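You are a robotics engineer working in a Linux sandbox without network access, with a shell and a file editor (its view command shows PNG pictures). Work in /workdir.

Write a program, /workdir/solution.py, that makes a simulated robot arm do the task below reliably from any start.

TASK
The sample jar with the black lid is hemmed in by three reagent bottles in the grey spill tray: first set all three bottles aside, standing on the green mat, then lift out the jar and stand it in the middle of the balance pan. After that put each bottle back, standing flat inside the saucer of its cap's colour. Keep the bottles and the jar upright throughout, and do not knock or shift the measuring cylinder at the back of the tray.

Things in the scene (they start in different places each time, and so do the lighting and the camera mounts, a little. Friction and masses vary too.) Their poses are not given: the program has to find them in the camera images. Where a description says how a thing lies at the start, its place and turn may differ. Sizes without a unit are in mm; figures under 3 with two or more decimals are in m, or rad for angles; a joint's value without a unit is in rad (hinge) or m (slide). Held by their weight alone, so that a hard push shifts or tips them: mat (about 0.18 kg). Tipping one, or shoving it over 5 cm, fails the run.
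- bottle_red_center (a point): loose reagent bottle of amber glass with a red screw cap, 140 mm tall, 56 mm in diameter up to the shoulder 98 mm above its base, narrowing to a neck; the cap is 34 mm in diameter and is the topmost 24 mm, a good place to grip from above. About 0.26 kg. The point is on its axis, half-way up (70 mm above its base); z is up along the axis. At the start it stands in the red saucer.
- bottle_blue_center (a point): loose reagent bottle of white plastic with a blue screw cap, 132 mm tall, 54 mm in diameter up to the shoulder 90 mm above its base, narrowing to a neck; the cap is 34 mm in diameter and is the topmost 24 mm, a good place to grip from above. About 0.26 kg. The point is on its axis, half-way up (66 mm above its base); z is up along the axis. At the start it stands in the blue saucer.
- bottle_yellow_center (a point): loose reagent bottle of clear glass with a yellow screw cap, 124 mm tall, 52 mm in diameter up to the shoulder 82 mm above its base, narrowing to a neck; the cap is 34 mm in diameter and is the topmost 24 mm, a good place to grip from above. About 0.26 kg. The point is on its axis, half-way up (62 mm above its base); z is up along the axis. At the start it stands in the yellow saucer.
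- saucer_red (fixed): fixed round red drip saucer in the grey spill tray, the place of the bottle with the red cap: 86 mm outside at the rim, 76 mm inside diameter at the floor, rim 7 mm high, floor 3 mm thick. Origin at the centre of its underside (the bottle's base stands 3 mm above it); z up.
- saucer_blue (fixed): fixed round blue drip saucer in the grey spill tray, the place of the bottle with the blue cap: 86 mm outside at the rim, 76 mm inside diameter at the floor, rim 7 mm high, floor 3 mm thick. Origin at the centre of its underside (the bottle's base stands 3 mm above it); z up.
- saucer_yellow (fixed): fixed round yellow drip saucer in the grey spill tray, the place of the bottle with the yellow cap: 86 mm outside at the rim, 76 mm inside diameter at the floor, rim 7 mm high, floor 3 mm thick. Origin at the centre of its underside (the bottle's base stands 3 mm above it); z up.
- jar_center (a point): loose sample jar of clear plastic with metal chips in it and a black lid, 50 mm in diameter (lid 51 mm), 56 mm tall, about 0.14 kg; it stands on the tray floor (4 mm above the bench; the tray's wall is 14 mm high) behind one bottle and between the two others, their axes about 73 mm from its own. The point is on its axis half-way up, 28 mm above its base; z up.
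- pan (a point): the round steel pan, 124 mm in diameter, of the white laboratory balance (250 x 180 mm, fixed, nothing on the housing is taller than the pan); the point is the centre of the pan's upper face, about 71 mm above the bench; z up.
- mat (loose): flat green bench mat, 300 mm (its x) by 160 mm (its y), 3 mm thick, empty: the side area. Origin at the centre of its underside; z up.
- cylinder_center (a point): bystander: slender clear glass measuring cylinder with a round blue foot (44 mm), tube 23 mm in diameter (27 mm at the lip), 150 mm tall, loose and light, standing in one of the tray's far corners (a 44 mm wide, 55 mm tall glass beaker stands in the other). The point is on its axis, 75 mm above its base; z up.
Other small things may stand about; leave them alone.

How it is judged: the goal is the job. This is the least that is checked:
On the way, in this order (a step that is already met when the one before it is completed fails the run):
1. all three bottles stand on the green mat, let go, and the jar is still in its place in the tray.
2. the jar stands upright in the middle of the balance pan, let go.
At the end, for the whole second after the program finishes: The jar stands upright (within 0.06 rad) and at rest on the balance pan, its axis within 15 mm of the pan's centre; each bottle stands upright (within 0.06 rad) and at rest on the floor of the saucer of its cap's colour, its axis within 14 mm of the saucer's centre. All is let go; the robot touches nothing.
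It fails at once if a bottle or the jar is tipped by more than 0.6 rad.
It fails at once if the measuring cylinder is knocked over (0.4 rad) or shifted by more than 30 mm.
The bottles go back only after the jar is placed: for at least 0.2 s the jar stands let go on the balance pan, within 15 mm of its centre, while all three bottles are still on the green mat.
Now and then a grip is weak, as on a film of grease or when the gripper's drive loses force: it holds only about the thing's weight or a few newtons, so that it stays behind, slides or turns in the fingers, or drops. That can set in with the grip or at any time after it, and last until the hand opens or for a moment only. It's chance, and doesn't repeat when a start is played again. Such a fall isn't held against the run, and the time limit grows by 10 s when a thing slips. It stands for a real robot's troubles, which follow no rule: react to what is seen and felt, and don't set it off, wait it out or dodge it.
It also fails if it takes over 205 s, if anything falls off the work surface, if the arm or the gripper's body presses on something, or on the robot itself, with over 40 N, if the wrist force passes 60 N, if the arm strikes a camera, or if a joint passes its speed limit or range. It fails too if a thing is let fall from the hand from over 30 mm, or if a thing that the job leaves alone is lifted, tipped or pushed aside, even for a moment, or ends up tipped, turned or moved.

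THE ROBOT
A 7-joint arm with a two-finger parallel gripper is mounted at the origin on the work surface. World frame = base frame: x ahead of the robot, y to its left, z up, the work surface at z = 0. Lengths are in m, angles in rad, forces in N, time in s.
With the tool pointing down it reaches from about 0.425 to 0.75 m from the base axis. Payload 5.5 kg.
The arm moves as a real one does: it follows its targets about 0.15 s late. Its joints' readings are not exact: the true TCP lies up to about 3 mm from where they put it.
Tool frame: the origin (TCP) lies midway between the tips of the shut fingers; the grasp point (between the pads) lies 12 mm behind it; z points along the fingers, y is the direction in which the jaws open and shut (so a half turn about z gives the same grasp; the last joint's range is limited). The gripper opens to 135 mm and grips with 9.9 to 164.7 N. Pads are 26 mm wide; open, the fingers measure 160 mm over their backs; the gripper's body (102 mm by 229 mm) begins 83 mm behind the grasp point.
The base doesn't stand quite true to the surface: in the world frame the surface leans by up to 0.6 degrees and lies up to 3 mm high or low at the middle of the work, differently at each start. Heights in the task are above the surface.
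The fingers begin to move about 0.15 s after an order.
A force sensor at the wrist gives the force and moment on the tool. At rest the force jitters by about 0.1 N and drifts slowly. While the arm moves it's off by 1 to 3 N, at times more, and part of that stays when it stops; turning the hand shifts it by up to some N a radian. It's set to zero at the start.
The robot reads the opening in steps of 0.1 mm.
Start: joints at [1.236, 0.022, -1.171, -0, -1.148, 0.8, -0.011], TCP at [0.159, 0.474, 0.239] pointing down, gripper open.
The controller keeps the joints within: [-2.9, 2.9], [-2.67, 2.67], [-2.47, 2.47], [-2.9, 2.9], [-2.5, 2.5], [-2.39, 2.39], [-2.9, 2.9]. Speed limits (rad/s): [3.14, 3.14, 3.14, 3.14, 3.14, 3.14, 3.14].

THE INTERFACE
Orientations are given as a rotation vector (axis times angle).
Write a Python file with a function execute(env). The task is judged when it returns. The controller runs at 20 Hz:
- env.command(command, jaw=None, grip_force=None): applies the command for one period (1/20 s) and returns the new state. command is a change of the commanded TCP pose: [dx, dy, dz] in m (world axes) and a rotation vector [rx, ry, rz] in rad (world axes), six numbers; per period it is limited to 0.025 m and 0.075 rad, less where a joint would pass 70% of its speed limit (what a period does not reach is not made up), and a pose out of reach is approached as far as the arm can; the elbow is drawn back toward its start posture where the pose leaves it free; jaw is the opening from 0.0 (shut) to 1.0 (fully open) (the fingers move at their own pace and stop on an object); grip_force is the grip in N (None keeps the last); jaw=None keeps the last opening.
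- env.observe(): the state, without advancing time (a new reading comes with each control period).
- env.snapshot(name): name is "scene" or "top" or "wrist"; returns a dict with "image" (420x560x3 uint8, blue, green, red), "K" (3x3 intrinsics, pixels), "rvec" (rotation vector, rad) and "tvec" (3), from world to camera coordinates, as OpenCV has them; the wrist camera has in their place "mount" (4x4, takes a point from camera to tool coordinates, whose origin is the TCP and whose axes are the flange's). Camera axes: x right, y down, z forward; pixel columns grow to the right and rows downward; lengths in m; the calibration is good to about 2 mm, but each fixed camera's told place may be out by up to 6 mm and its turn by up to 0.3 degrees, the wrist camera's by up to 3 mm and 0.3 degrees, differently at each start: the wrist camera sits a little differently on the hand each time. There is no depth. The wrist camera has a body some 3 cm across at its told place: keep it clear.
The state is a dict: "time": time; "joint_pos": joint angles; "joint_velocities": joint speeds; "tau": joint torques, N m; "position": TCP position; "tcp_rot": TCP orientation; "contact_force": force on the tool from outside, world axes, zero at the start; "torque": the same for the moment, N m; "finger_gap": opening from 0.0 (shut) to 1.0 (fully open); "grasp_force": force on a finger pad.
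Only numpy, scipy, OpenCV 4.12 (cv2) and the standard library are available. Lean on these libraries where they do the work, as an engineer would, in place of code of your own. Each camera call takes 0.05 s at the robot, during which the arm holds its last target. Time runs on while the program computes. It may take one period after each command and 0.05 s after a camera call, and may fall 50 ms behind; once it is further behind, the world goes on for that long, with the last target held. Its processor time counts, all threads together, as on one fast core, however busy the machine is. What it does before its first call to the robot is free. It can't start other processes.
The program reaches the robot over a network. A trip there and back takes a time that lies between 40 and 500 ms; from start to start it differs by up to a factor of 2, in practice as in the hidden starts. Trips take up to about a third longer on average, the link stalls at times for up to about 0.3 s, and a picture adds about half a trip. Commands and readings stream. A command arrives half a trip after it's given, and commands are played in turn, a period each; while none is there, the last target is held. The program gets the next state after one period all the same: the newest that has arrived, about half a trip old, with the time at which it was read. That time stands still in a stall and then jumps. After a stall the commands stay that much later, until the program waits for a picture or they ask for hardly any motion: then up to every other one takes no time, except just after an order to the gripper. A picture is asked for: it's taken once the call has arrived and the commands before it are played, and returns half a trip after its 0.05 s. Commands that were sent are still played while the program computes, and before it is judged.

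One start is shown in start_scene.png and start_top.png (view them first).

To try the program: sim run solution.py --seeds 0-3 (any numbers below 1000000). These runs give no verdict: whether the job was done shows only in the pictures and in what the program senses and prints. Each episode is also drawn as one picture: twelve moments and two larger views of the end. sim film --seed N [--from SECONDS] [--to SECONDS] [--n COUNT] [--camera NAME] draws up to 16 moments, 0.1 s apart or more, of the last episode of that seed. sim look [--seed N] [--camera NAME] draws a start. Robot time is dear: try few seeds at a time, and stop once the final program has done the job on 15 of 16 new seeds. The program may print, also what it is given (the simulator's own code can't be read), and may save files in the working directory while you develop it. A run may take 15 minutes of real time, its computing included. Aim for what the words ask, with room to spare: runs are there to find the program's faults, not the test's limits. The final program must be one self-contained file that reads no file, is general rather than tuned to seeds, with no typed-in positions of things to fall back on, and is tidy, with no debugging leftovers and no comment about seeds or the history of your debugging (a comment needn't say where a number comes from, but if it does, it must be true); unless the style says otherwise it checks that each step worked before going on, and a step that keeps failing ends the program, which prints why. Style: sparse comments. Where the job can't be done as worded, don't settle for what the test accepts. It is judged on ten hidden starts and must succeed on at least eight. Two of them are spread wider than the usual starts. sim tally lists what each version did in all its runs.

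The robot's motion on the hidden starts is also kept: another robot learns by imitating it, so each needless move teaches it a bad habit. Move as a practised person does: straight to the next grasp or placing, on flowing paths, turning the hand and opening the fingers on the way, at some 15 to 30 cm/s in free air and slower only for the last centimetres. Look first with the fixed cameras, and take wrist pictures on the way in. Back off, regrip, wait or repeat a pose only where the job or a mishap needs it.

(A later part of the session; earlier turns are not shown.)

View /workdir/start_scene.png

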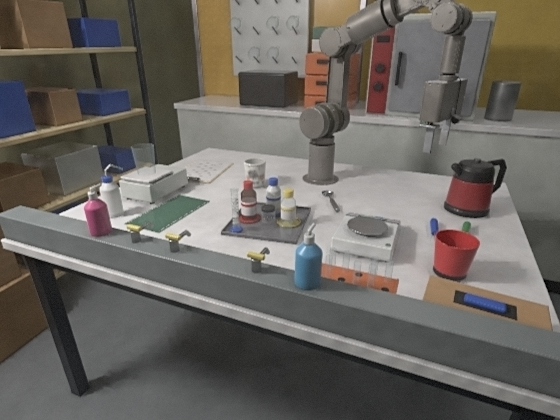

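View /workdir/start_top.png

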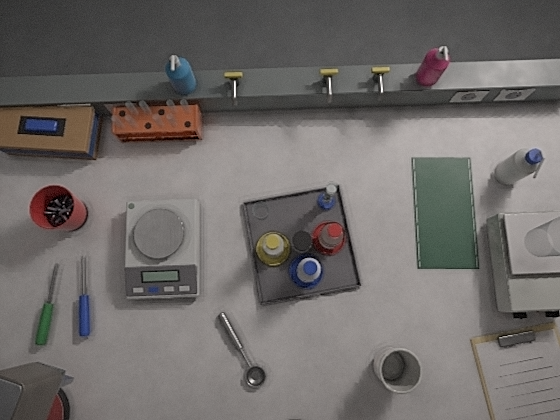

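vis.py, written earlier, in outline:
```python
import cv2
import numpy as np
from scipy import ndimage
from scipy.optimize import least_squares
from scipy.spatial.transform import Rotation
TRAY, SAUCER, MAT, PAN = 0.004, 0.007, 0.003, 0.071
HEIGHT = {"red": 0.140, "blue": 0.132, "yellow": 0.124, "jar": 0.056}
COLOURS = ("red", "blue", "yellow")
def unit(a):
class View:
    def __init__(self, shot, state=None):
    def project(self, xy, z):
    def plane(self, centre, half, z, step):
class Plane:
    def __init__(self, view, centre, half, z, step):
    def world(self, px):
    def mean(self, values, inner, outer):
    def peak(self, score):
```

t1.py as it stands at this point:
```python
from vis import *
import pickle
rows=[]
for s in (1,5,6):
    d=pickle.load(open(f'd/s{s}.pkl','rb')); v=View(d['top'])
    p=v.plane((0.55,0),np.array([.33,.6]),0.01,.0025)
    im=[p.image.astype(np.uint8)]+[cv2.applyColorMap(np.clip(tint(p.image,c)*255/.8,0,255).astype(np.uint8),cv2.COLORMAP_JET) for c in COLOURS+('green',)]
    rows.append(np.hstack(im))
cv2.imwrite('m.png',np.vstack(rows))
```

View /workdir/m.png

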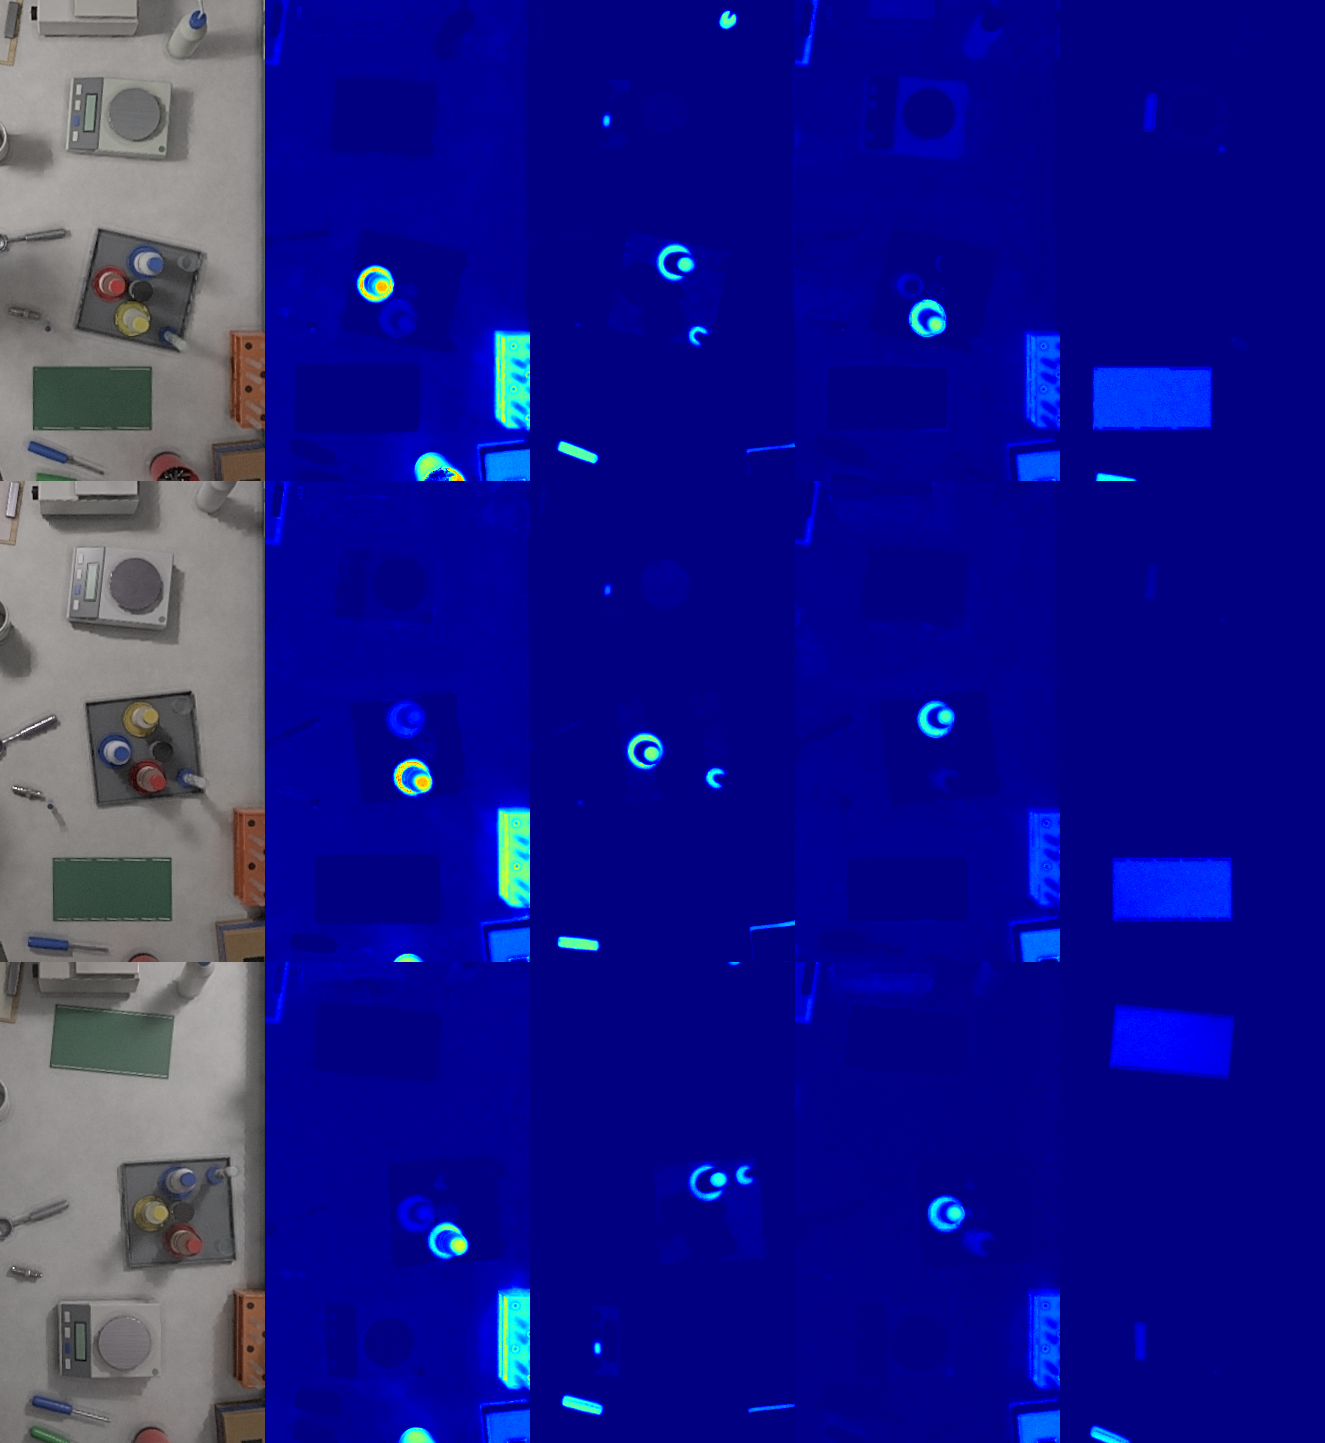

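```bash
cd /workdir; cat >> vis.py <<'E'

BENCH = (np.array([0.55, 0.0]), np.array([0.33, 0.62]))
def balance(view):
    grey = np.median(view.image.reshape(-1, 3)[::7], axis=0)
    return grey.mean() / grey

def roundness(plane, grey, radius, sectors=12):
    """How strongly a circle's edge shows in most directions (outside brighter)."""
    grey = cv2.GaussianBlur(grey, (0, 0), 0.8)
    gx, gy = cv2.Sobel(grey, -1, 1, 0) / 8, cv2.Sobel(grey, -1, 0, 1) / 8
    norm = np.hypot(gx, gy) + 0.02
    n = int(radius / plane.step) + 3
    y, x = np.mgrid[-n:n + 1, -n:n + 1].astype(np.float32)
    r = np.hypot(x, y) + 1e-6
    ring = np.exp(-0.5 * (r - radius / plane.step) ** 2)
    ring /= ring.sum()
    return cv2.filter2D(gx / norm, -1, ring * x / r) + cv2.filter2D(gy / norm, -1, ring * y / r)

def survey(view):
    out={}
    floor = view.plane(*BENCH, 0.010, 0.0025)
    tints = {c: np.clip(tint(floor.image, c), 0, 0.3) for c in COLOURS}
    rings = {c: floor.mean(t, 0.031, 0.042) - floor.mean(t, 0.047, 0.056) for c, t in tints.items()}
    near = np.minimum.reduce([cv2.dilate(r, np.ones((141, 141), np.uint8)) for r in rings.values()])
    for c in COLOURS:
        out[c] = floor.peak(np.where(near > 0.8 * near.max(), rings[c], 0))
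    mid = np.mean([out[c][0] for c in COLOURS], 0)
    p = view.plane(*BENCH, PAN, 0.0025)
    grey = np.log(p.image.mean(2) + 10)
    sc = roundness(p, grey, 0.062)
    out['pan'] = p.peak(sc)
    x=((out['pan'][0]-p.origin)/p.step).astype(int); cv2.circle(sc,tuple(x.tolist()),10,0,-1); out['pan2']=p.peak(sc)
    p = view.plane(mid, 0.08, TRAY+.056, 0.0015)
    grey = np.log(p.image.max(2) + 10)
    out['jar'] = p.peak(p.mean(grey,.028,.034)-p.mean(grey,0,.024))
    return out
E
cat > t1.py <<'E'
from vis import *
import pickle,time
np.set_printoptions(precision=3,suppress=True)
for s in range(8):
    d=pickle.load(open(f'd/s{s}.pkl','rb')); v=View(d['top'])
    t=time.time();o=survey(v);print(s,round(time.time()-t,2),*[f"{k} {a} {b:.2f}" for k,(a,b) in o.items()], np.array([np.linalg.norm(o[c][0]-o['jar'][0]) for c in COLOURS]))
E
python3 t1.py
```

```text
0 0.37 red [0.598 0.09 ] 0.24 blue [0.51  0.037] 0.21 yellow [ 0.56  -0.052] 0.23 pan [0.665 0.543] 0.59 pan2 [0.673 0.585] 0.50 jar [0.548 0.   ] 0.42 [0.102 0.053 0.054]
1 0.36 red [0.495 0.108] 0.27 blue [0.583 0.055] 0.21 yellow [0.55  0.195] 0.24 pan [0.625 0.55 ] 0.49 pan2 [ 0.55  -0.297] 0.46 jar [0.568 0.126] 0.44 [0.075 0.073 0.071]
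2 0.36 red [0.675 0.123] 0.19 blue [ 0.645 -0.022] 0.21 yellow [0.59  0.065] 0.21 pan [0.643 0.612] 0.56 pan2 [0.35  0.495] 0.44 jar [0.659 0.049] 0.56 [0.076 0.072 0.071]
3 0.36 red [ 0.603 -0.02 ] 0.23 blue [0.598 0.125] 0.19 yellow [0.528 0.05 ] 0.24 pan [0.68 0.58] 0.51 pan2 [0.663 0.533] 0.48 jar [0.599 0.074] 0.36 [0.094 0.051 0.076]
4 0.36 red [0.62  0.047] 0.21 blue [ 0.675 -0.037] 0.18 yellow [0.708 0.103] 0.19 pan [0.667 0.547] 0.51 pan2 [0.653 0.523] 0.51 jar [0.688 0.034] 0.58 [0.069 0.073 0.071]
5 0.36 red [0.588 0.14 ] 0.23 blue [0.508 0.075] 0.23 yellow [ 0.57  -0.005] 0.23 pan [ 0.55  -0.323] 0.63 pan2 [ 0.25  -0.155] 0.40 jar [0.534 0.121] 0.37 [0.057 0.052 0.131]
6 0.36 red [0.675 0.098] 0.21 blue [ 0.663 -0.05 ] 0.18 yellow [0.598 0.027] 0.21 pan [0.573 0.108] 0.41 pan2 [0.338 0.59 ] 0.40 jar [ 0.622 -0.016] 0.30 [0.125 0.053 0.05 ]
7 0.36 red [0.532 0.035] 0.26 blue [0.552 0.18 ] 0.22 yellow [0.47 0.12] 0.24 pan [0.615 0.568] 0.53 pan2 [0.633 0.608] 0.49 jar [0.521 0.129] 0.42 [0.095 0.06  0.052]
```

```bash
cd /workdir; cat >> vis.py <<'E'

def roundness(plane, grey, radius, soft=0.015):
    grey = cv2.GaussianBlur(grey, (0, 0), 0.8)
    gx, gy = cv2.Sobel(grey, -1, 1, 0) / 8, cv2.Sobel(grey, -1, 0, 1) / 8
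    norm = gx * gx + gy * gy + soft ** 2
    n = int(radius / plane.step) + 4
    y, x = np.mgrid[-n:n + 1, -n:n + 1].astype(np.float32)
    r2 = x * x + y * y + 1e-6
    ring = np.exp(-0.5 * (np.sqrt(r2) - radius / plane.step) ** 2)
    ring /= ring.sum()
    return (cv2.filter2D((gx * gx - gy * gy) / norm, -1, ring * (x * x - y * y) / r2)
            + cv2.filter2D(2 * gx * gy / norm, -1, ring * 2 * x * y / r2))
E
python3 t1.py | cut -d' ' -f1- | sed 's/red.*pan /pan /'
```

```text
0 0.41 pan [0.565 0.318] 0.75 pan2 [0.683 0.585] 0.66 jar [0.548 0.   ] 0.42 [0.102 0.053 0.054]
1 0.41 pan [ 0.542 -0.297] 0.79 pan2 [0.653 0.6  ] 0.48 jar [0.568 0.126] 0.44 [0.075 0.073 0.071]
2 0.41 pan [ 0.555 -0.34 ] 0.63 pan2 [0.645 0.61 ] 0.53 jar [0.659 0.049] 0.56 [0.076 0.072 0.071]
3 0.4 pan [ 0.573 -0.345] 0.60 pan2 [0.677 0.535] 0.58 jar [0.599 0.074] 0.36 [0.094 0.051 0.076]
4 0.41 pan [0.53  0.315] 0.69 pan2 [0.683 0.555] 0.50 jar [0.688 0.034] 0.58 [0.069 0.073 0.071]
5 0.4 pan [ 0.55  -0.325] 0.74 pan2 [ 0.253 -0.162] 0.44 jar [0.534 0.121] 0.37 [0.057 0.052 0.131]
6 0.4 pan [0.525 0.33 ] 0.67 pan2 [0.5   0.333] 0.39 jar [ 0.622 -0.016] 0.30 [0.125 0.053 0.05 ]
7 0.43 pan [ 0.53  -0.315] 0.66 pan2 [0.625 0.563] 0.49 jar [0.521 0.129] 0.42 [0.095 0.06  0.052]
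```

```bash
cd /workdir; cat > exp1.py <<'E'
import sys; 
exec(open('/workdir/vis.py').read())
import pickle
def execute(env):
    log=[]; shots=[]
    s=env.observe(); top=env.snapshot('top'); o=survey(View(top))
    cur={'p':s['position'].copy(),'R':Rotation.from_rotvec(s['tcp_rot'])}
    def step(p,R,**k):
        st=env.command(np.r_[p-cur['p'],(R*cur['R'].inv()).as_rotvec()],**k); cur['p']=p.copy();cur['R']=R; log.append((p.copy(),st)); return st
    def down(yaw): return Rotation.from_euler('z',yaw)*Rotation.from_rotvec([np.pi,0,0])
    def move(p,yaw,T,**k):
        p0,R0=cur['p'].copy(),cur['R']; d=(down(yaw)*R0.inv()).as_rotvec(); n=int(T*20)
        for i in range(1,n+1):
            u=i/n;u=u*u*(3-2*u); step(p0+u*(np.array(p)-p0),Rotation.from_rotvec(u*d)*R0,**k)
    def hold(n,**k):
        for i in range(n): step(cur['p'],cur['R'],**k)
    def shot():
        a=env.observe(); w=env.snapshot('wrist'); b=env.observe(); hold(6); shots.append((w,a,b,env.observe(),len(log)))
    mid=np.mean([o[c][0] for c in COLOURS],0)
    move([*mid,.25],np.pi,3,jaw=.5); shot()
    c=min(COLOURS,key=lambda c:o[c][0][0]); xy=o[c][0]
    move([*xy,.19],np.pi,1); hold(3); shot()
    move([*xy,.19],np.pi/2,2); hold(3); shot()
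    move([*xy,.19],np.pi,2)
    move([*o['pan'][0],.2],np.pi,2); hold(3); shot()
    move([*o['pan'][0],.08],np.pi,1.5,jaw=0); hold(10)
    f0=env.observe()['contact_force'][2]
    for i in range(100):
        st=step(cur['p']-[0,0,.0002],cur['R'])
        if st['contact_force'][2]-f0>12: break
    hold(10)
    move([*o['pan'][0],.2],np.pi,1)
    pickle.dump((o,top,log,shots),open('/workdir/d/e1.pkl','wb'))
E
sim run exp1.py --seeds 5; python3 -c "
import pickle,numpy as np,cv2
np.set_printoptions(precision=4,suppress=True,linewidth=200)
o,top,log,shots=pickle.load(open('d/e1.pkl','rb'))
for w,a,b,c,n in shots: print(n,*[(round(x['time'],3),x['position']) for x in (a,b,c)],log[n-1][0])
for i,(p,s) in enumerate(log):
    if i%8==0 or i>len(log)-62: print(i,round(s['time'],3),p,s['position'],s['contact_force'].round(1),round(s['finger_gap'],3),round(s['grasp_force'],1),s['joint_pos'].round(2))
I=[s[0]['image'] for s in shots]
cv2.imwrite('m.png',cv2.resize(np.vstack([np.hstack(I[:2]),np.hstack(I[2:])]),None,fx=1.5,fy=1.5))
"
```

View /workdir/m.png

```text
seed 5: ran (21.68 s, 0.08 s of it while the program computed)
  peaks (forces smoothed over 0.04 s; joint_speed as a share of its limit): {'wrist_N': 25.07, 'joint_speed': 0.37}
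seed 5 drawn, picture: /workdir/pics/film_10_5.png
1 run
66 (3.225, array([0.5411, 0.0842, 0.2503])) (3.5, array([0.554 , 0.0716, 0.2504])) (3.808, array([0.5551, 0.0706, 0.2506])) [0.555 0.07  0.25 ]
95 (4.95, array([0.5106, 0.0733, 0.1934])) (5.167, array([0.508 , 0.075 , 0.1908])) (5.475, array([0.5077, 0.0755, 0.1906])) [0.5075 0.075  0.19  ]
144 (7.617, array([0.5076, 0.0761, 0.1905])) (7.833, array([0.5076, 0.0758, 0.1906])) (8.108, array([0.5077, 0.0752, 0.1906])) [0.5075 0.075  0.19  ]
233 (12.275, array([ 0.5484, -0.32  ,  0.2006])) (12.492, array([ 0.5493, -0.3251,  0.2006])) (12.8, array([ 0.55  , -0.3248,  0.2006])) [ 0.55  -0.325  0.2  ]
0 0.117 [0.1593 0.4734 0.238 ] [0.1589 0.4737 0.238 ] [ 0.   0.  -0.1] 1.0 0.0 [ 1.24  0.02 -1.17  0.   -1.15  0.8  -0.01]
8 0.675 [0.183  0.4492 0.2387] [0.1611 0.4731 0.2395] [-0.4  0.1 -0.5] 0.885 0.0 [ 1.23  0.02 -1.17  0.   -1.15  0.8  -0.01]
16 1.067 [0.2363 0.3948 0.2403] [0.1909 0.4419 0.2401] [-1.3  0.5  0.3] 0.502 0.0 [ 1.15 -0.03 -1.21  0.   -1.17  0.78  0.  ]
24 1.475 [0.3079 0.3218 0.2425] [0.2494 0.3826 0.2418] [ 0.6  0.1 -0.3] 0.5 0.0 [ 0.98 -0.09 -1.27  0.   -1.21  0.76  0.02]
32 1.883 [0.3866 0.2417 0.2449] [0.3244 0.3062 0.2438] [-0.   0.3 -0.2] 0.5 0.0 [ 0.74 -0.12 -1.29  0.   -1.22  0.76  0.02]
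40 2.275 [0.461  0.1658 0.2471] [0.3998 0.2272 0.2457] [ 0.4 -0.3 -0.3] 0.5 0.0 [ 0.5  -0.09 -1.25  0.   -1.21  0.76  0.02]
48 2.675 [0.5199 0.1057 0.2489] [0.4717 0.1537 0.2483] [1.6 0.  0.9] 0.5 0.0 [ 0.3   0.01 -1.16  0.   -1.16  0.81  0.05]
56 3.083 [0.5521 0.0729 0.2499] [0.5276 0.0971 0.2503] [ 1.  -0.4 -0.2] 0.5 0.0 [ 0.17  0.12 -1.05  0.   -1.1   0.86  0.09]
64 3.683 [0.555 0.07  0.25 ] [0.555  0.0706 0.2505] [ 1.  -0.4 -0.1] 0.5 0.0 [ 0.12  0.19 -0.98  0.   -1.06  0.9   0.12]
72 4.158 [0.5416 0.0714 0.2331] [0.5539 0.0704 0.249 ] [ 1.5 -0.4 -0. ] 0.5 0.0 [ 0.12  0.19 -0.99  0.   -1.06  0.9   0.12]
80 4.542 [0.5149 0.0742 0.1994] [0.5341 0.07   0.2224] [ 0.8 -0.7 -0.1] 0.5 0.0 [ 0.12  0.12 -1.11  0.   -1.09  0.82  0.13]
88 4.95 [0.5075 0.075  0.19  ] [0.5106 0.0733 0.1934] [ 0.5 -0.  -0.5] 0.5 0.0 [ 0.13  0.05 -1.24  0.   -1.12  0.73  0.14]
96 5.567 [0.5075 0.075  0.19  ] [0.5077 0.0755 0.1906] [ 1.4 -0.7  0.1] 0.5 0.0 [ 0.14  0.04 -1.25  0.   -1.12  0.72  0.14]
104 5.967 [0.5075 0.075  0.19  ] [0.5076 0.0756 0.1905] [ 0.9 -0.6  0.2] 0.5 0.0 [ 0.14  0.04 -1.25  0.   -1.12  0.72  0.21]
112 6.375 [0.5075 0.075  0.19  ] [0.5076 0.0758 0.1905] [ 1.4 -0.6 -0. ] 0.5 0.0 [ 0.14  0.04 -1.25  0.   -1.12  0.72  0.54]
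120 6.758 [0.5075 0.075  0.19  ] [0.5076 0.076  0.1905] [ 1.1 -2.  -0.1] 0.5 0.0 [ 0.14  0.04 -1.25  0.   -1.12  0.72  0.97]
128 7.175 [0.5075 0.075  0.19  ] [0.5076 0.076  0.1906] [ 0.4 -1.3  0.3] 0.5 0.0 [ 0.14  0.04 -1.25  0.   -1.12  0.72  1.42]
136 7.575 [0.5075 0.075  0.19  ] [0.5076 0.0761 0.1905] [ 1.  -1.7 -0.2] 0.5 0.0 [ 0.14  0.04 -1.25  0.   -1.12  0.72  1.68]
144 8.175 [0.5075 0.075  0.19  ] [0.5077 0.0752 0.1906] [ 0.8 -1.8 -0.1] 0.5 0.0 [ 0.14  0.04 -1.25 -0.   -1.12  0.72  1.71]
152 8.575 [0.5075 0.075  0.19  ] [0.5077 0.0752 0.1906] [ 1.5 -1.2  0. ] 0.5 0.0 [ 0.14  0.04 -1.25 -0.   -1.12  0.72  1.66]
160 8.975 [0.5075 0.075  0.19  ] [0.5077 0.0752 0.1906] [ 1.2 -1.7  0.1] 0.5 0.0 [ 0.14  0.04 -1.25 -0.   -1.12  0.72  1.38]
168 9.375 [0.5075 0.075  0.19  ] [0.5077 0.0752 0.1906] [ 1.5 -0.6 -0. ] 0.5 0.0 [ 0.14  0.04 -1.25 -0.   -1.12  0.72  0.94]
176 9.783 [0.5075 0.075  0.19  ] [0.5077 0.0752 0.1906] [ 1.9 -1.5  0.1] 0.5 0.0 [ 0.14  0.04 -1.25 -0.   -1.12  0.72  0.48]
184 10.167 [0.5076 0.0743 0.19  ] [0.5077 0.0752 0.1906] [ 1.2 -0.4  0.1] 0.5 0.0 [ 0.14  0.04 -1.25 -0.   -1.12  0.72  0.2 ]
192 10.583 [0.513  0.0234 0.1913] [0.5092 0.0639 0.1906] [1.3 0.3 0. ] 0.5 0.0 [ 0.12  0.04 -1.25 -0.   -1.12  0.72  0.11]
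200 10.967 [ 0.524  -0.0803  0.1939] [ 0.5157 -0.0077  0.1927] [1.2 0.5 0.6] 0.5 0.0 [-0.02  0.05 -1.24 -0.   -1.12  0.73 -0.03]
208 11.383 [ 0.5366 -0.1984  0.1968] [ 0.5275 -0.1241  0.1957] [ 1.2  0.3 -0.2] 0.5 0.0 [-0.24  0.12 -1.16 -0.   -1.09  0.77 -0.24]
216 11.775 [ 0.5466 -0.2925  0.1992] [ 0.5391 -0.2348  0.1986] [ 1.  -1.2  0.1] 0.5 0.0 [-0.42  0.25 -1.02 -0.   -1.02  0.84 -0.42]
224 12.167 [ 0.55  -0.325  0.2  ] [ 0.5469 -0.3101  0.2004] [ 1.2 -1.1  0.3] 0.5 0.0 [-0.52  0.37 -0.89 -0.   -0.96  0.92 -0.52]
232 12.8 [ 0.55  -0.325  0.2  ] [ 0.55   -0.3248  0.2006] [ 1.2 -0.3  0.1] 0.5 0.0 [-0.54  0.4  -0.86  0.   -0.94  0.94 -0.54]
240 13.2 [ 0.55  -0.325  0.179] [ 0.5495 -0.3244  0.1992] [1.  0.1 0.4] 0.35 0.0 [-0.54  0.4  -0.86  0.   -0.94  0.94 -0.54]
248 13.6 [ 0.55  -0.325  0.134] [ 0.5492 -0.3242  0.1611] [0.9 0.1 0.3] 0.003 0.0 [-0.54  0.4  -0.94  0.   -0.94  0.87 -0.54]
256 14.0 [ 0.55   -0.325   0.0925] [ 0.5502 -0.3248  0.1177] [ 1.3 -0.3  0.4] 0.003 0.0 [-0.54  0.4  -1.03  0.   -0.93  0.78 -0.54]
264 14.408 [ 0.55  -0.325  0.08 ] [ 0.5508 -0.3252  0.0871] [ 1.4 -0.5 -0.2] 0.003 0.0 [-0.54  0.4  -1.09  0.   -0.92  0.73 -0.54]
272 14.8 [ 0.55  -0.325  0.08 ] [ 0.5504 -0.3249  0.0809] [ 1.  -0.6  0.1] 0.003 0.0 [-0.54  0.41 -1.09  0.   -0.92  0.72 -0.54]
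280 15.192 [ 0.55   -0.325   0.0784] [ 0.5508 -0.3252  0.0803] [ 0.7 -0.4  0.3] 0.003 0.0 [-0.54  0.41 -1.09  0.   -0.92  0.72 -0.54]
288 15.6 [ 0.55   -0.325   0.0768] [ 0.5511 -0.3247  0.079 ] [ 1.2 -0.  -0.3] 0.003 0.0 [-0.54  0.41 -1.09  0.   -0.92  0.72 -0.54]
296 16.0 [ 0.55   -0.325   0.0752] [ 0.5509 -0.3245  0.0769] [ 1.  -0.6  0.1] 0.003 0.0 [-0.54  0.41 -1.09  0.   -0.92  0.72 -0.54]
304 16.4 [ 0.55   -0.325   0.0736] [ 0.5505 -0.3242  0.0754] [ 1.2 -0.7 -0.1] 0.003 0.0 [-0.54  0.41 -1.1   0.   -0.92  0.71 -0.54]
312 16.8 [ 0.55  -0.325  0.072] [ 0.5504 -0.3242  0.0738] [ 1.  -0.6  0.3] 0.003 0.0 [-0.54  0.41 -1.1   0.   -0.92  0.71 -0.54]
320 17.208 [ 0.55   -0.325   0.0704] [ 0.5504 -0.3241  0.0722] [ 1.1 -0.5  0. ] 0.003 0.0 [-0.54  0.41 -1.1   0.   -0.92  0.71 -0.54]
321 17.242 [ 0.55   -0.325   0.0702] [ 0.5503 -0.3241  0.072 ] [ 1.2 -0.5  0. ] 0.003 0.0 [-0.54  0.41 -1.1   0.   -0.92  0.71 -0.54]
322 17.308 [ 0.55  -0.325  0.07 ] [ 0.5503 -0.3241  0.0718] [ 1.2 -0.6  0.2] 0.003 0.0 [-0.54  0.41 -1.1   0.   -0.92  0.71 -0.54]
323 17.35 [ 0.55   -0.325   0.0698] [ 0.5503 -0.3241  0.0716] [ 1.  -0.5  0.1] 0.003 0.0 [-0.54  0.41 -1.1   0.   -0.92  0.71 -0.54]
324 17.392 [ 0.55   -0.325   0.0696] [ 0.5503 -0.3241  0.0714] [ 0.9 -0.3  0.3] 0.003 0.0 [-0.54  0.41 -1.1   0.   -0.92  0.71 -0.54]
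325 17.45 [ 0.55   -0.325   0.0694] [ 0.5503 -0.3241  0.0712] [ 1.  -0.5  0. ] 0.003 0.0 [-0.54  0.41 -1.1   0.   -0.92  0.71 -0.54]
326 17.508 [ 0.55   -0.325   0.0692] [ 0.5503 -0.3241  0.071 ] [ 1.2 -0.6 -0. ] 0.003 0.0 [-0.54  0.41 -1.1   0.   -0.92  0.71 -0.54]
327 17.55 [ 0.55  -0.325  0.069] [ 0.5503 -0.3241  0.0708] [ 1.  -0.5  0.2] 0.003 0.0 [-0.54  0.41 -1.1   0.   -0.92  0.71 -0.54]
328 17.6 [ 0.55   -0.325   0.0688] [ 0.5503 -0.3241  0.0706] [ 1.1 -0.5 -0.1] 0.003 0.0 [-0.54  0.41 -1.1   0.   -0.92  0.7  -0.54]
329 17.65 [ 0.55   -0.325   0.0686] [ 0.5502 -0.3241  0.0704] [ 0.8 -0.5 -0.2] 0.003 0.0 [-0.54  0.41 -1.1   0.   -0.92  0.7  -0.54]
330 17.7 [ 0.55   -0.325   0.0684] [ 0.5502 -0.324   0.0702] [ 1.  -0.6 -0.3] 0.003 0.0 [-0.54  0.41 -1.1   0.   -0.92  0.7  -0.54]
331 17.758 [ 0.55   -0.325   0.0682] [ 0.5502 -0.324   0.0699] [ 1.1 -0.5 -0.3] 0.003 0.0 [-0.54  0.41 -1.1   0.   -0.92  0.7  -0.54]
332 17.808 [ 0.55  -0.325  0.068] [ 0.5502 -0.324   0.0697] [ 1.  -0.5 -0.2] 0.003 0.0 [-0.54  0.41 -1.1   0.   -0.92  0.7  -0.54]
333 17.85 [ 0.55   -0.325   0.0678] [ 0.5502 -0.324   0.0696] [ 1.  -0.6 -0.1] 0.003 0.0 [-0.54  0.41 -1.1   0.   -0.92  0.7  -0.54]
334 17.908 [ 0.55   -0.325   0.0676] [ 0.5502 -0.324   0.0693] [ 1.2 -0.6 -0.1] 0.003 0.0 [-0.54  0.41 -1.11  0.   -0.92  0.7  -0.54]
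335 17.95 [ 0.55   -0.325   0.0674] [ 0.5501 -0.324   0.0692] [ 1.3 -0.6 -0.1] 0.003 0.0 [-0.54  0.41 -1.11  0.   -0.92  0.7  -0.54]
336 18.0 [ 0.55   -0.325   0.0672] [ 0.5499 -0.3243  0.069 ] [ 1.2 -0.6 -0.3] 0.003 0.0 [-0.54  0.41 -1.11  0.   -0.92  0.7  -0.54]
337 18.058 [ 0.55  -0.325  0.067] [ 0.5497 -0.3246  0.0687] [ 1.1 -0.6 -0. ] 0.003 0.0 [-0.54  0.41 -1.11  0.   -0.92  0.7  -0.54]
338 18.108 [ 0.55   -0.325   0.0668] [ 0.5496 -0.3247  0.0685] [ 1.4 -0.6 -0.1] 0.003 0.0 [-0.54  0.41 -1.11  0.   -0.92  0.7  -0.54]
339 18.15 [ 0.55   -0.325   0.0666] [ 0.5496 -0.3247  0.0684] [ 1.  -0.8 -0.1] 0.003 0.0 [-0.54  0.41 -1.11  0.   -0.92  0.7  -0.54]
340 18.208 [ 0.55   -0.325   0.0664] [ 0.5496 -0.3247  0.0681] [ 1.  -0.7 -0.2] 0.003 0.0 [-0.54  0.41 -1.11  0.   -0.92  0.7  -0.54]
341 18.25 [ 0.55   -0.325   0.0662] [ 0.5496 -0.3246  0.068 ] [ 1.1 -0.7 -0.2] 0.003 0.0 [-0.54  0.41 -1.11  0.   -0.92  0.7  -0.54]
342 18.308 [ 0.55  -0.325  0.066] [ 0.5496 -0.3246  0.0677] [ 1.  -0.4  0. ] 0.003 0.0 [-0.54  0.41 -1.11  0.   -0.92  0.7  -0.54]
343 18.358 [ 0.55   -0.325   0.0658] [ 0.5495 -0.3246  0.0675] [ 1.  -0.4 -0. ] 0.003 0.0 [-0.54  0.41 -1.11  0.   -0.92  0.7  -0.54]
344 18.4 [ 0.55   -0.325   0.0656] [ 0.5495 -0.3246  0.0673] [ 1.  -0.5  0.1] 0.003 0.0 [-0.54  0.41 -1.11  0.   -0.92  0.7  -0.54]
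345 18.458 [ 0.55   -0.325   0.0654] [ 0.5495 -0.3246  0.0671] [ 1.3 -0.5  0. ] 0.003 0.0 [-0.54  0.41 -1.11  0.   -0.92  0.7  -0.54]
346 18.508 [ 0.55   -0.325   0.0652] [ 0.5495 -0.3246  0.0669] [ 1.2 -0.8 -0. ] 0.003 0.0 [-0.54  0.41 -1.11  0.   -0.92  0.7  -0.54]
347 18.55 [ 0.55  -0.325  0.065] [ 0.5495 -0.3246  0.0668] [0.6 0.  3.2] 0.003 1.5 [-0.54  0.41 -1.11  0.   -0.92  0.7  -0.54]
348 18.592 [ 0.55   -0.325   0.0648] [ 0.5495 -0.3246  0.0668] [ 0.8 -0.2  4.6] 0.003 2.3 [-0.54  0.41 -1.11  0.   -0.92  0.7  -0.54]
349 18.65 [ 0.55   -0.325   0.0646] [ 0.5495 -0.3246  0.0668] [ 1.1 -0.5  7.1] 0.003 3.5 [-0.54  0.41 -1.11  0.   -0.92  0.7  -0.54]
350 18.7 [ 0.55   -0.325   0.0644] [ 0.5495 -0.3246  0.0668] [ 1.3 -0.4  8.5] 0.003 4.2 [-0.54  0.41 -1.11  0.   -0.92  0.7  -0.54]
351 18.75 [ 0.55   -0.325   0.0642] [ 0.5495 -0.3246  0.0668] [-1.6  1.2 13.1] 0.003 6.6 [-0.54  0.41 -1.11  0.   -0.92  0.7  -0.54]
352 18.783 [ 0.55   -0.325   0.0642] [ 0.5495 -0.3246  0.0668] [-1.4  1.1 14.2] 0.003 7.1 [-0.54  0.41 -1.11  0.   -0.92  0.7  -0.54]
353 18.85 [ 0.55   -0.325   0.0642] [ 0.5495 -0.3246  0.0668] [-1.3  1.  16.3] 0.003 8.1 [-0.54  0.41 -1.11  0.   -0.92  0.7  -0.54]
354 18.9 [ 0.55   -0.325   0.0642] [ 0.5495 -0.3246  0.0668] [-1.   0.9 17.7] 0.003 8.9 [-0.54  0.41 -1.11  0.   -0.92  0.7  -0.54]
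355 18.95 [ 0.55   -0.325   0.0642] [ 0.5495 -0.3246  0.0667] [-0.9  0.9 19.3] 0.003 9.6 [-0.54  0.41 -1.11  0.   -0.92  0.7  -0.54]
356 19.0 [ 0.55   -0.325   0.0642] [ 0.5495 -0.3246  0.0667] [-3.7  2.5 23.5] 0.003 11.8 [-0.54  0.41 -1.11  0.   -0.92  0.7  -0.54]
357 19.058 [ 0.55   -0.325   0.0642] [ 0.5495 -0.3246  0.0667] [-3.7  2.6 24.3] 0.003 12.1 [-0.54  0.41 -1.11  0.   -0.92  0.7  -0.54]
358 19.108 [ 0.55   -0.325   0.0642] [ 0.5495 -0.3246  0.0667] [-3.5  2.4 24.5] 0.003 12.2 [-0.54  0.41 -1.11  0.   -0.92  0.7  -0.54]
359 19.133 [ 0.55   -0.325   0.0642] [ 0.5495 -0.3246  0.0667] [-3.6  2.5 24.4] 0.003 12.2 [-0.54  0.41 -1.11  0.   -0.92  0.7  -0.54]
360 19.2 [ 0.55   -0.325   0.0642] [ 0.5495 -0.3246  0.0667] [-3.7  2.5 24.5] 0.003 12.2 [-0.54  0.41 -1.11  0.   -0.92  0.7  -0.54]
361 19.258 [ 0.55   -0.325   0.0642] [ 0.5495 -0.3246  0.0667] [-3.6  2.3 24.4] 0.003 12.2 [-0.54  0.41 -1.11  0.   -0.92  0.7  -0.54]
362 19.308 [ 0.55   -0.325   0.0652] [ 0.5495 -0.3246  0.0667] [-3.6  2.5 24.5] 0.003 12.2 [-0.54  0.41 -1.11  0.   -0.92  0.7  -0.54]
363 19.342 [ 0.55  -0.325  0.068] [ 0.5495 -0.3246  0.0667] [-3.7  2.3 24.4] 0.003 12.2 [-0.54  0.41 -1.11  0.   -0.92  0.7  -0.54]
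364 19.392 [ 0.55   -0.325   0.0724] [ 0.5495 -0.3246  0.0667] [-3.6  2.5 24.5] 0.003 12.2 [-0.54  0.41 -1.11  0.   -0.92  0.7  -0.54]
365 19.45 [ 0.55   -0.325   0.0783] [ 0.5495 -0.3246  0.0667] [-3.6  2.7 24.6] 0.003 12.2 [-0.54  0.41 -1.11  0.   -0.92  0.7  -0.54]
366 19.5 [ 0.55   -0.325   0.0854] [ 0.5495 -0.3246  0.0667] [-3.6  2.5 24.4] 0.003 12.2 [-0.54  0.41 -1.11  0.   -0.92  0.7  -0.54]
367 19.533 [ 0.55   -0.325   0.0935] [ 0.5495 -0.3246  0.0667] [-3.6  2.5 24.5] 0.003 12.2 [-0.54  0.41 -1.11  0.   -0.92  0.7  -0.54]
368 19.583 [ 0.55   -0.325   0.1025] [ 0.5495 -0.3246  0.0667] [-3.6  2.6 24.4] 0.003 12.2 [-0.54  0.41 -1.11  0.   -0.92  0.7  -0.54]
369 19.65 [ 0.55  -0.325  0.112] [ 0.5502 -0.325   0.0676] [-1.6  1.6 -2. ] 0.003 0.0 [-0.54  0.41 -1.11  0.   -0.92  0.7  -0.54]
370 19.692 [ 0.55   -0.325   0.1219] [ 0.5512 -0.3256  0.0701] [ 2.3 -0.6 -2. ] 0.003 0.0 [-0.54  0.41 -1.1   0.   -0.92  0.7  -0.54]
371 19.758 [ 0.55   -0.325   0.1321] [ 0.5506 -0.3253  0.0772] [ 1.4 -0.1 -1.3] 0.003 0.0 [-0.54  0.41 -1.09  0.   -0.92  0.72 -0.54]
372 19.8 [ 0.55   -0.325   0.1423] [ 0.5498 -0.3248  0.0829] [ 1.3  0.4 -1.7] 0.003 0.0 [-0.54  0.41 -1.08  0.   -0.93  0.73 -0.54]
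373 19.858 [ 0.55   -0.325   0.1522] [ 0.5493 -0.3245  0.0934] [ 0.7  0.2 -0.8] 0.003 0.0 [-0.54  0.41 -1.06  0.   -0.93  0.75 -0.54]
374 19.908 [ 0.55   -0.325   0.1617] [ 0.5497 -0.3247  0.1037] [ 1.9 -0.3 -0.3] 0.003 0.0 [-0.54  0.41 -1.04  0.   -0.93  0.76 -0.54]
375 19.958 [ 0.55   -0.325   0.1707] [ 0.5503 -0.3251  0.1139] [ 0.6 -1.  -0.4] 0.003 0.0 [-0.54  0.41 -1.02  0.   -0.94  0.78 -0.54]
376 20.008 [ 0.55   -0.325   0.1788] [ 0.5506 -0.3253  0.124 ] [ 1.3 -1.1  0.1] 0.003 0.0 [-0.54  0.4  -1.    0.   -0.94  0.79 -0.54]
377 20.058 [ 0.55   -0.325   0.1859] [ 0.5507 -0.3253  0.134 ] [ 0.4 -0.7 -0.5] 0.003 0.0 [-0.54  0.4  -0.99  0.   -0.94  0.81 -0.54]
378 20.108 [ 0.55   -0.325   0.1918] [ 0.5508 -0.3254  0.1439] [ 0.7 -1.   0.7] 0.003 0.0 [-0.54  0.4  -0.97  0.   -0.94  0.83 -0.54]
379 20.158 [ 0.55   -0.325   0.1962] [ 0.5509 -0.3254  0.1536] [ 1.  -0.8 -0.1] 0.003 0.0 [-0.54  0.4  -0.95  0.   -0.94  0.85 -0.54]
380 20.2 [ 0.55  -0.325  0.199] [ 0.551  -0.3255  0.1614] [ 1.  -0.7  0.1] 0.003 0.0 [-0.54  0.4  -0.93  0.   -0.94  0.86 -0.54]
381 20.25 [ 0.55  -0.325  0.2  ] [ 0.5511 -0.3256  0.1705] [ 1.4 -0.3  0.5] 0.003 0.0 [-0.54  0.4  -0.91  0.   -0.95  0.88 -0.54]
```

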